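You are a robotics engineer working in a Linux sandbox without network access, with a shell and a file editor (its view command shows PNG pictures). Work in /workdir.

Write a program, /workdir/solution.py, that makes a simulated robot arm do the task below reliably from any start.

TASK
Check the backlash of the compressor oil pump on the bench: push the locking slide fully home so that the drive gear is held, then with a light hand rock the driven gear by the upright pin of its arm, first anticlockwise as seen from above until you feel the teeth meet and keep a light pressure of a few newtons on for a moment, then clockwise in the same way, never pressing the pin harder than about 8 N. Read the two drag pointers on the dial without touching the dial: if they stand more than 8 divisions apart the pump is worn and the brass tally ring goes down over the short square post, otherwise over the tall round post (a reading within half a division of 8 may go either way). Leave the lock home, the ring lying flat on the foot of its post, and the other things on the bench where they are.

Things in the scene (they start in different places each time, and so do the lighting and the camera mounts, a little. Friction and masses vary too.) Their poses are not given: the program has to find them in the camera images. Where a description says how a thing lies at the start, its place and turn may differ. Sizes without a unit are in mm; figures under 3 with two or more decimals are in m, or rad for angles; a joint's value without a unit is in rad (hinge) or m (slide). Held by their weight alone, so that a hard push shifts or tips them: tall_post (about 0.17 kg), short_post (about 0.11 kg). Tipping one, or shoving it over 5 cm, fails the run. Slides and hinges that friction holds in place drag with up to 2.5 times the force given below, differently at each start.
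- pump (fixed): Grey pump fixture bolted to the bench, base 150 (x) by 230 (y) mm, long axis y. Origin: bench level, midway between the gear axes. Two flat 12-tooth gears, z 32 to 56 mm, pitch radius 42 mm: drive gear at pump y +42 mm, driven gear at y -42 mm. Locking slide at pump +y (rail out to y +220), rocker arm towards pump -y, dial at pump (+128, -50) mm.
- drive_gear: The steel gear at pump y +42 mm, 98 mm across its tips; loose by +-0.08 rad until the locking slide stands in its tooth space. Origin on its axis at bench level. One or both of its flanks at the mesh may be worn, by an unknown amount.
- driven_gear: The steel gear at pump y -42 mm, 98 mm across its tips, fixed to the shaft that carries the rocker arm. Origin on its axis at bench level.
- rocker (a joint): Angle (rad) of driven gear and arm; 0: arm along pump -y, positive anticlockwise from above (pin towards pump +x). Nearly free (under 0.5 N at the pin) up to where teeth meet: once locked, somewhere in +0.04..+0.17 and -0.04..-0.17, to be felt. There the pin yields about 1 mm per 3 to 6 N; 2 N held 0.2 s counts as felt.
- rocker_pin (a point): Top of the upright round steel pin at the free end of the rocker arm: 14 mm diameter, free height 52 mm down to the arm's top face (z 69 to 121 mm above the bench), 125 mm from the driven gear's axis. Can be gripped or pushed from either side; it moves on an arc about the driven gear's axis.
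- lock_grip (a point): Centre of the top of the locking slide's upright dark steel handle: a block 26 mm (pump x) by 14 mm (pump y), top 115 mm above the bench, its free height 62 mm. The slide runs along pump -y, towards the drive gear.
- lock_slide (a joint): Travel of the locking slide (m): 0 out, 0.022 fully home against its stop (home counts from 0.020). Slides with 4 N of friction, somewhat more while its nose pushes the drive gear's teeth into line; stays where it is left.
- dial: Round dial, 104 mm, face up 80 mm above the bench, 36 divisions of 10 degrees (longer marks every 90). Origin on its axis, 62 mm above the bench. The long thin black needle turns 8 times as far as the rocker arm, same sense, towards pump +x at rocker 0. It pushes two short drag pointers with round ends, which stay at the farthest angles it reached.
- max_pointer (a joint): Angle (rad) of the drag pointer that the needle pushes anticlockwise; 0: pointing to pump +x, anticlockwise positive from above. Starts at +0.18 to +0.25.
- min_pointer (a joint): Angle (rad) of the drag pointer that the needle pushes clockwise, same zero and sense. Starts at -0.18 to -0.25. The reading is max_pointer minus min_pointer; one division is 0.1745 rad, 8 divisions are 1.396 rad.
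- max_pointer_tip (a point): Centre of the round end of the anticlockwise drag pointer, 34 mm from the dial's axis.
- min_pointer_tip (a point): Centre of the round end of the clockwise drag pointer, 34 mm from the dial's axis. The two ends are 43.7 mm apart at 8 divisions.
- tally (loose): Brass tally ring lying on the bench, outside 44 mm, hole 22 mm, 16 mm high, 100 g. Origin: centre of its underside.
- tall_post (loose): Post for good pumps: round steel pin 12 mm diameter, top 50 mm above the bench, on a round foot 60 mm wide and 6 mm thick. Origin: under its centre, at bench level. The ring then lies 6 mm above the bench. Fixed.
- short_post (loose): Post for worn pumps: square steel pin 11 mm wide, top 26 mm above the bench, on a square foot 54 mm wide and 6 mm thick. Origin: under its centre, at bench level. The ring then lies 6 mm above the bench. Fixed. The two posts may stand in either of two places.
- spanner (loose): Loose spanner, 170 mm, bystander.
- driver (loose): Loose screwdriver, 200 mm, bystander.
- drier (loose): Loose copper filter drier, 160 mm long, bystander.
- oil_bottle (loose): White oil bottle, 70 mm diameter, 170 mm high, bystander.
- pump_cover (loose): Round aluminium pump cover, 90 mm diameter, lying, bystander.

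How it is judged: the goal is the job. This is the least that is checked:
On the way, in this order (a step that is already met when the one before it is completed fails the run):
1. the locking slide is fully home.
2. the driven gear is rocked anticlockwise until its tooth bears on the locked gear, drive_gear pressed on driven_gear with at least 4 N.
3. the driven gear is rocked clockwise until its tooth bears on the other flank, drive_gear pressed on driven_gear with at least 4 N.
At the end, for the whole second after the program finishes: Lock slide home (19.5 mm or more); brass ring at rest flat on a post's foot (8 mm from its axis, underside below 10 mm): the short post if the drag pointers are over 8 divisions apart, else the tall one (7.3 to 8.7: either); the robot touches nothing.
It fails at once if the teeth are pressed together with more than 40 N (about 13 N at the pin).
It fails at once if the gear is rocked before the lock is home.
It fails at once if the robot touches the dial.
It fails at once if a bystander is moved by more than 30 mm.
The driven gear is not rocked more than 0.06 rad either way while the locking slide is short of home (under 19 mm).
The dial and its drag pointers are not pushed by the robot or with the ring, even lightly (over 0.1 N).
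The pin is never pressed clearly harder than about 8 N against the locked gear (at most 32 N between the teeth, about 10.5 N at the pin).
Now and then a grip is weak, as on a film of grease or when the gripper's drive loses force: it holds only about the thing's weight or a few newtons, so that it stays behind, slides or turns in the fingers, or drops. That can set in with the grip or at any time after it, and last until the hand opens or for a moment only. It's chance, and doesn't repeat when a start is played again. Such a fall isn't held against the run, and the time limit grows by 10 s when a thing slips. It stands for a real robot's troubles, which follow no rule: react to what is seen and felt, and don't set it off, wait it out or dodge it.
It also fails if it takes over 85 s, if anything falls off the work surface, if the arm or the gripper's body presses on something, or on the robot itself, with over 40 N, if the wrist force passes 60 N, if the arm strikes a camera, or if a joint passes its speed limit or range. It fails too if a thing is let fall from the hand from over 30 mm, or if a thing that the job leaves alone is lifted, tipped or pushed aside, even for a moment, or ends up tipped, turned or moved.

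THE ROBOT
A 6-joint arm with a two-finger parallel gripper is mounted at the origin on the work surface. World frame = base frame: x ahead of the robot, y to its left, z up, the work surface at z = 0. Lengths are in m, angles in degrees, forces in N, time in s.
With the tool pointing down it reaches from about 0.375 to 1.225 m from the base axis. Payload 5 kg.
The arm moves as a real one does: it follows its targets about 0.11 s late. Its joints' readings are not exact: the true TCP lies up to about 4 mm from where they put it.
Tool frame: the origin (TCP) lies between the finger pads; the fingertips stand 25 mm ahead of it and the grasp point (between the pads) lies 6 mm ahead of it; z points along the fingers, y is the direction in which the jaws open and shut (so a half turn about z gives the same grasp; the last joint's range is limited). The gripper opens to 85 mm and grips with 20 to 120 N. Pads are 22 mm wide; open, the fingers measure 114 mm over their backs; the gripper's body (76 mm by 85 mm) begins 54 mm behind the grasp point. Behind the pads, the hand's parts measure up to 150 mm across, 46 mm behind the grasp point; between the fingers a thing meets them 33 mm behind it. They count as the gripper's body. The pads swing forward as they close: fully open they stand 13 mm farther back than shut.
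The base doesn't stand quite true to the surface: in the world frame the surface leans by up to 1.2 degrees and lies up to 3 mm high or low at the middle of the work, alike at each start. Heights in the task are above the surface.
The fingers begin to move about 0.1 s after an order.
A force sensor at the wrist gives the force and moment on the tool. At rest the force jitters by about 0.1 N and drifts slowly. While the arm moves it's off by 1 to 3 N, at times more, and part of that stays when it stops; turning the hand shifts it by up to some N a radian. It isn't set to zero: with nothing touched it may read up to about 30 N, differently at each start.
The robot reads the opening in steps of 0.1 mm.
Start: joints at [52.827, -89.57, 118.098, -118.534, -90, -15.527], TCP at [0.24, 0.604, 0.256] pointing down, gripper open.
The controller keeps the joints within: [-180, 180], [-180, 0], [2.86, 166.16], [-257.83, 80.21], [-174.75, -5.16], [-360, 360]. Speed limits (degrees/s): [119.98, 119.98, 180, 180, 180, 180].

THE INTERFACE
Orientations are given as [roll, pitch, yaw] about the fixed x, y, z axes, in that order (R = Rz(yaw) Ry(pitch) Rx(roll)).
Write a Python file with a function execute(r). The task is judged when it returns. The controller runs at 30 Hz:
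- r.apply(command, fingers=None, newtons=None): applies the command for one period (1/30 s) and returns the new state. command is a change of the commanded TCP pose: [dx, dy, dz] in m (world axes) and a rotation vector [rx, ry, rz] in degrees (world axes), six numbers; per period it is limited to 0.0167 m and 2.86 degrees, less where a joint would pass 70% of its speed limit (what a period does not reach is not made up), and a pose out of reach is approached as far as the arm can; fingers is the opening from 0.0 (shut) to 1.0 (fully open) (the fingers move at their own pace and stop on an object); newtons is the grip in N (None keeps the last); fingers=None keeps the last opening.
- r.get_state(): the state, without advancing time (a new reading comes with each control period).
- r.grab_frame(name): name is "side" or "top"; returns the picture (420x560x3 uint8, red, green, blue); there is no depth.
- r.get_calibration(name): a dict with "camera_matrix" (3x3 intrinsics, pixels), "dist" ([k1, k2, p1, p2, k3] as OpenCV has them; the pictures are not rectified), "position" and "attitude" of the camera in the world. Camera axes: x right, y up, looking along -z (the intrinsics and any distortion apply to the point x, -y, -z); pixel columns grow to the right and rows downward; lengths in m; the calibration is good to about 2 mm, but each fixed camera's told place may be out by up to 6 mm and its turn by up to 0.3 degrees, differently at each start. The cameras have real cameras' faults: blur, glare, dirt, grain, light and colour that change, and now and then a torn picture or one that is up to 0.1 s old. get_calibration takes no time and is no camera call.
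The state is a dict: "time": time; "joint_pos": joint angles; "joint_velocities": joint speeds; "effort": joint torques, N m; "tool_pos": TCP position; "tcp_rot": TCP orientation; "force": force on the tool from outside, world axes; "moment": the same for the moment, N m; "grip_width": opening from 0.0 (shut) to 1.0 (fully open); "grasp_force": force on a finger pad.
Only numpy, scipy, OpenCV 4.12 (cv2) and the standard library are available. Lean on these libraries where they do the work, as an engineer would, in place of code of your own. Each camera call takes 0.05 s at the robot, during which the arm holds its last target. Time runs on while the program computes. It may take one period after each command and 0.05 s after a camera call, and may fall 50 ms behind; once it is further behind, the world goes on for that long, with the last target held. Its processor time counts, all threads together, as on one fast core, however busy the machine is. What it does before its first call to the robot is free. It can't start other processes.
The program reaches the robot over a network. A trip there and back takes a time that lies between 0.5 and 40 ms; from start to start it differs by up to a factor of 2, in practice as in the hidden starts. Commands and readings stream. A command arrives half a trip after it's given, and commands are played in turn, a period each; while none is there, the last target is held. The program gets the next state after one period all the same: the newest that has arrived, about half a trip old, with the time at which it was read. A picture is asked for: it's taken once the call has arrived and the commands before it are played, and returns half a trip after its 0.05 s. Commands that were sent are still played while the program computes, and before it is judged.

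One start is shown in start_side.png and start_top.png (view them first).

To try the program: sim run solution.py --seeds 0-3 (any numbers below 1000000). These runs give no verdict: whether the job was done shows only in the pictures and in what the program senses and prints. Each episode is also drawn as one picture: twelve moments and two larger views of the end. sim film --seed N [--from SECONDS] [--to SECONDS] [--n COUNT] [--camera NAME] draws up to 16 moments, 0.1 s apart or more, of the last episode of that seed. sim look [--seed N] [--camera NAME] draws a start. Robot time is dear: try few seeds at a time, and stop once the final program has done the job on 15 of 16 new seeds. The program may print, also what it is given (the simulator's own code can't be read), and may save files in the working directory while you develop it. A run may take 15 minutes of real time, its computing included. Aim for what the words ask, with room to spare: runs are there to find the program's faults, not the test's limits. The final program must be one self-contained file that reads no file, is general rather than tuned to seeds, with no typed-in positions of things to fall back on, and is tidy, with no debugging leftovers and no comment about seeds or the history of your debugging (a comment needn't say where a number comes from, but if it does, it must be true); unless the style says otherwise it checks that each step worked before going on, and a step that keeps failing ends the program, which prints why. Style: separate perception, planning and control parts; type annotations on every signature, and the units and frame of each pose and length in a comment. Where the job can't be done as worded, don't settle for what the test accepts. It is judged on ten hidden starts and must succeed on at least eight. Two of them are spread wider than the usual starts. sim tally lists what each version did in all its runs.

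View /workdir/start_side.png

View /workdir/start_top.png

```bash
cd /workdir; ls -la; sim --help; sim run --help; sim look --help; sim film --help; nproc; python3 -c "import cv2,scipy,sys;print(cv2.__version__,scipy.__version__,sys.version)"
```

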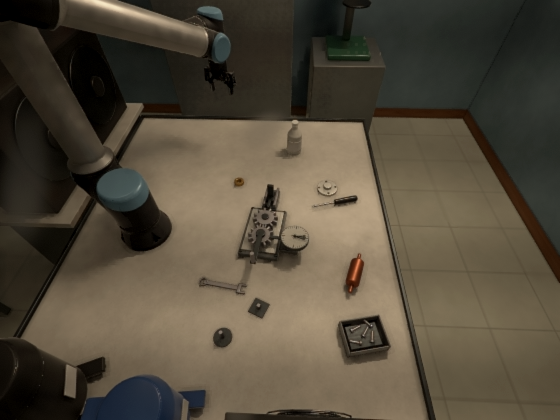

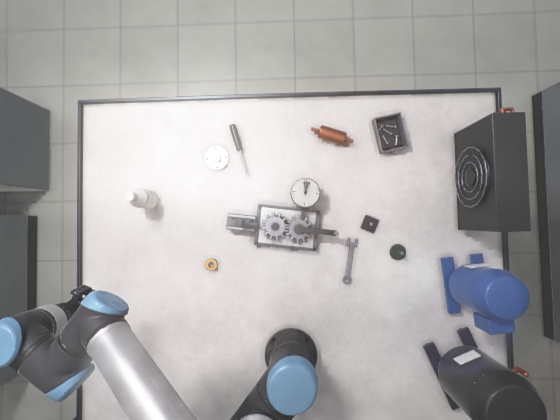

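```text
total 472
drwxr-xr-x  3 agent agent   4096 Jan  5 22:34 .
drwxr-xr-x 23 root  root    4096 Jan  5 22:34 ..
drwxr-xr-x  2 agent agent   4096 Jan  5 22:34 pics
-rw-r--r--  1 agent agent 247631 Jan  1  1970 start_side.png
-rw-r--r--  1 agent agent 219185 Jan  1  1970 start_top.png
usage: sim [-h] {run,look,film,tally} ...

positional arguments:
  {run,look,film,tally}

options:
  -h, --help            show this help message and exit
usage: sim run [-h] [--seeds SEEDS] [--film] program

positional arguments:
  program

options:
  -h, --help     show this help message and exit
  --seeds SEEDS
  --film
usage: sim look [-h] [--seed SEED] [--camera CAMERA]

options:
  -h, --help       show this help message and exit
  --seed SEED
  --camera CAMERA
usage: sim film [-h] [--seed SEED] [--from START] [--to STOP] [--n N]
                [--camera CAMERA]

options:
  -h, --help       show this help message and exit
  --seed SEED
  --from START
  --to STOP
  --n N
  --camera CAMERA
4
4.12.0 1.16.1 3.13.15 (main, Aug  5 2026, 12:25:43) [GCC 15.3.0]
```

```bash
cd /workdir; mkdir -p data; cat > grab.py <<'E'
import numpy as np, pickle, time, os
def execute(r):
    d={'cal':{n:r.get_calibration(n) for n in('top','side')},'top':[],'side':[]}
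    d['state']=r.get_state()
    for i in range(8):
        for n in('top','side'): d[n].append(r.grab_frame(n))
    key='%.5f'%d['cal']['top']['position'][0]
    print(key,d['cal'],r.get_state())
    pickle.dump(d,open('data/s_%s.pkl'%key,'wb'))
E
time sim run grab.py --seeds 0-3; ls data pics; sim look --seed 5; sim tally
```

```text
seed 0: ran (2.33 s)
  peaks (forces smoothed over 0.04 s; joint_speed as a share of its limit): {'wrist_N': 0.02, 'joint_speed': 0.0}
  printed:
    0.45159 {'top': {'camera_matrix': array([[342.83375,   0.     , 279.4825 ],
           [  0.     , 342.37875, 208.345  ],
           [  0.     ,   0.     ,   1.     ]]), 'dist': array([-0.05131,  0.06301, -0.00028,  0.00131, -0.0217 ]), 'position': array([0.45159209, 0.01285975, 1.23208491]), 'attitude': array([  4.08511774,  -0.62708851, -90.42470731])}, 'side': {'camera_matrix': array([[305.865     ,   0.        , 279.66333333],
           [  0.        , 305.865     , 215.78833333],
           [  0.        ,   0.        ,   1.        ]]), 'dist': array([0., 0., 0., 0., 0.]), 'position': array([ 0.54215436, -0.7089975 ,  0.97990863]), 'attitude': array([38.71811523, -0.75621167,  1.67897358])}} {'time': 1.0167, 'joint_pos': array([  52.82631318,  -89.5705743 ,  118.09848077, -118.53284059,
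            -90.00074936,  -15.52724546]), 'joint_velocities': array([ 0.01739243,  0.04353128, -0.04670447,  0.04046508,  0.00519235,
           -0.0456523 ]), 'effort': array([ 4.54802864e-01, -4.21772405e+01, -4.16010979e+01, -4.13052705e+00,
            3.60083547e-02, -3.26633273e-03]), 'tool_pos': array([0.23978286, 0.60416622, 0.25634109]), 'tcp_rot': array([ 1.79997957e+02, -4.55344886e-03,  6.83535587e+01]), 'force': array([  8.42607906,  16.55334077, -27.94847033]), 'moment': array([ 0.39351829, -0.50712983, -0.17869146]), 'grasp_force': 0.0, 'grip_width': 1.0006440281030444}
seed 1: ran (2.3 s)
  peaks (forces smoothed over 0.04 s; joint_speed as a share of its limit): {'wrist_N': 0.02, 'joint_speed': 0.0}
  printed:
    0.43391 {'top': {'camera_matrix': array([[342.83375,   0.     , 279.4825 ],
           [  0.     , 342.37875, 208.345  ],
           [  0.     ,   0.     ,   1.     ]]), 'dist': array([-0.05131,  0.06301, -0.00028,  0.00131, -0.0217 ]), 'position': array([0.43390689, 0.02361765, 1.25289931]), 'attitude': array([  4.661812  ,  -0.37186205, -91.15580665])}, 'side': {'camera_matrix': array([[305.865     ,   0.        , 279.66333333],
           [  0.        , 305.865     , 215.78833333],
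           [  0.        ,   0.        ,   1.        ]]), 'dist': array([0., 0., 0., 0., 0.]), 'position': array([ 0.54159824, -0.69454153,  0.99419533]), 'attitude': array([38.1091381 ,  0.55483433,  0.10692853])}} {'time': 0.9917, 'joint_pos': array([  52.82787171,  -89.56989079,  118.09703879, -118.53257769,
            -90.00092406,  -15.52649901]), 'joint_velocities': array([ 0.01384409, -0.01928602,  0.0117166 , -0.0288735 , -0.00046043,
           -0.00380231]), 'effort': array([ 4.50827360e-01, -4.21738769e+01, -4.16032944e+01, -4.11594966e+00,
            3.50639395e-02,  1.63841714e-03]), 'tool_pos': array([0.23977505, 0.60418279, 0.25634871]), 'tcp_rot': array([ 1.79997656e+02, -4.98418865e-03,  6.83543708e+01]), 'force': array([  2.55100519, -15.6227324 ,  -7.32437059]), 'moment': array([-0.16082995,  0.05482342, -0.20184189]), 'grasp_force': 0.0, 'grip_width': 1.0006440281030444}
seed 2: ran (2.29 s)
  peaks (forces smoothed over 0.04 s; joint_speed as a share of its limit): {'wrist_N': 0.02, 'joint_speed': 0.0}
  printed:
    0.44529 {'top': {'camera_matrix': array([[342.83375,   0.     , 279.4825 ],
           [  0.     , 342.37875, 208.345  ],
           [  0.     ,   0.     ,   1.     ]]), 'dist': array([-0.05131,  0.06301, -0.00028,  0.00131, -0.0217 ]), 'position': array([0.44529107, 0.04061973, 1.25815601]), 'attitude': array([  4.3680884 ,  -1.98323668, -89.17766806])}, 'side': {'camera_matrix': array([[305.865     ,   0.        , 279.66333333],
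           [  0.        , 305.865     , 215.78833333],
           [  0.        ,   0.        ,   1.        ]]), 'dist': array([0., 0., 0., 0., 0.]), 'position': array([ 0.53768578, -0.69041797,  1.01588363]), 'attitude': array([36.62058543, -1.07765797,  0.7577362 ])}} {'time': 0.9917, 'joint_pos': array([  52.82822949,  -89.57134871,  118.09788687, -118.53199646,
            -89.9995085 ,  -15.52799798]), 'joint_velocities': array([ 0.01824379,  0.01652292,  0.03870367,  0.01301716, -0.03316829,
           -0.01932533]), 'effort': array([ 4.51887179e-01, -4.21788206e+01, -4.15958187e+01, -4.12124247e+00,
            3.77532739e-02,  1.40414104e-03]), 'tool_pos': array([0.23975847, 0.60417823, 0.25635423]), 'tcp_rot': array([ 1.79999012e+02, -5.39064990e-03,  6.83562275e+01]), 'force': array([ -0.59035771,  -6.09659268, -23.92357999]), 'moment': array([ 0.23547471,  0.31628609, -0.08607552]), 'grasp_force': 0.0, 'grip_width': 1.0006440281030444}
seed 3: ran (2.28 s)
  peaks (forces smoothed over 0.04 s; joint_speed as a share of its limit): {'wrist_N': 0.02, 'joint_speed': 0.0}
  printed:
    0.45831 {'top': {'camera_matrix': array([[342.83375,   0.     , 279.4825 ],
           [  0.     , 342.37875, 208.345  ],
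           [  0.     ,   0.     ,   1.     ]]), 'dist': array([-0.05131,  0.06301, -0.00028,  0.00131, -0.0217 ]), 'position': array([0.45831189, 0.02383069, 1.25932649]), 'attitude': array([ 2.65951184e+00,  9.64062911e-03, -8.86556071e+01])}, 'side': {'camera_matrix': array([[305.865     ,   0.        , 279.66333333],
           [  0.        , 305.865     , 215.78833333],
           [  0.        ,   0.        ,   1.        ]]), 'dist': array([0., 0., 0., 0., 0.]), 'position': array([ 0.5216965 , -0.6851387 ,  0.98021792]), 'attitude': array([37.86154752, -0.86378526,  1.17053982])}} {'time': 0.975, 'joint_pos': array([  52.82681936,  -89.57089852,  118.09937726, -118.53220376,
            -90.00083405,  -15.52797162]), 'joint_velocities': array([-0.01166875, -0.01489329,  0.05044712, -0.0403006 ,  0.02902018,
           -0.01359831]), 'effort': array([ 4.52291090e-01, -4.21767222e+01, -4.16005766e+01, -4.12389038e+00,
            3.74166465e-02, -2.47730724e-03]), 'tool_pos': array([0.23977072, 0.60415871, 0.25633357]), 'tcp_rot': array([ 1.79998199e+02, -3.36577196e-03,  6.83547910e+01]), 'force': array([ 7.79849374, -0.16875066,  0.41554966]), 'moment': array([ 0.00277308, -0.10158201, -0.04762821]), 'grasp_force': 0.0, 'grip_width': 1.0006440281030444}
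4 run
data:
s_0.43391.pkl
s_0.44529.pkl
s_0.45159.pkl
s_0.45831.pkl

pics:
picture: /workdir/pics/look_1.png
version 1, grab.py: 4 runs, on seeds 0-3; peak wrist force 0 N, highest fall 0 mm, largest shift of a thing to be left alone 0 mm
The program as it stands hasn't run.

real	0m8.219s
user	0m0.024s
sys	0m0.004s
```

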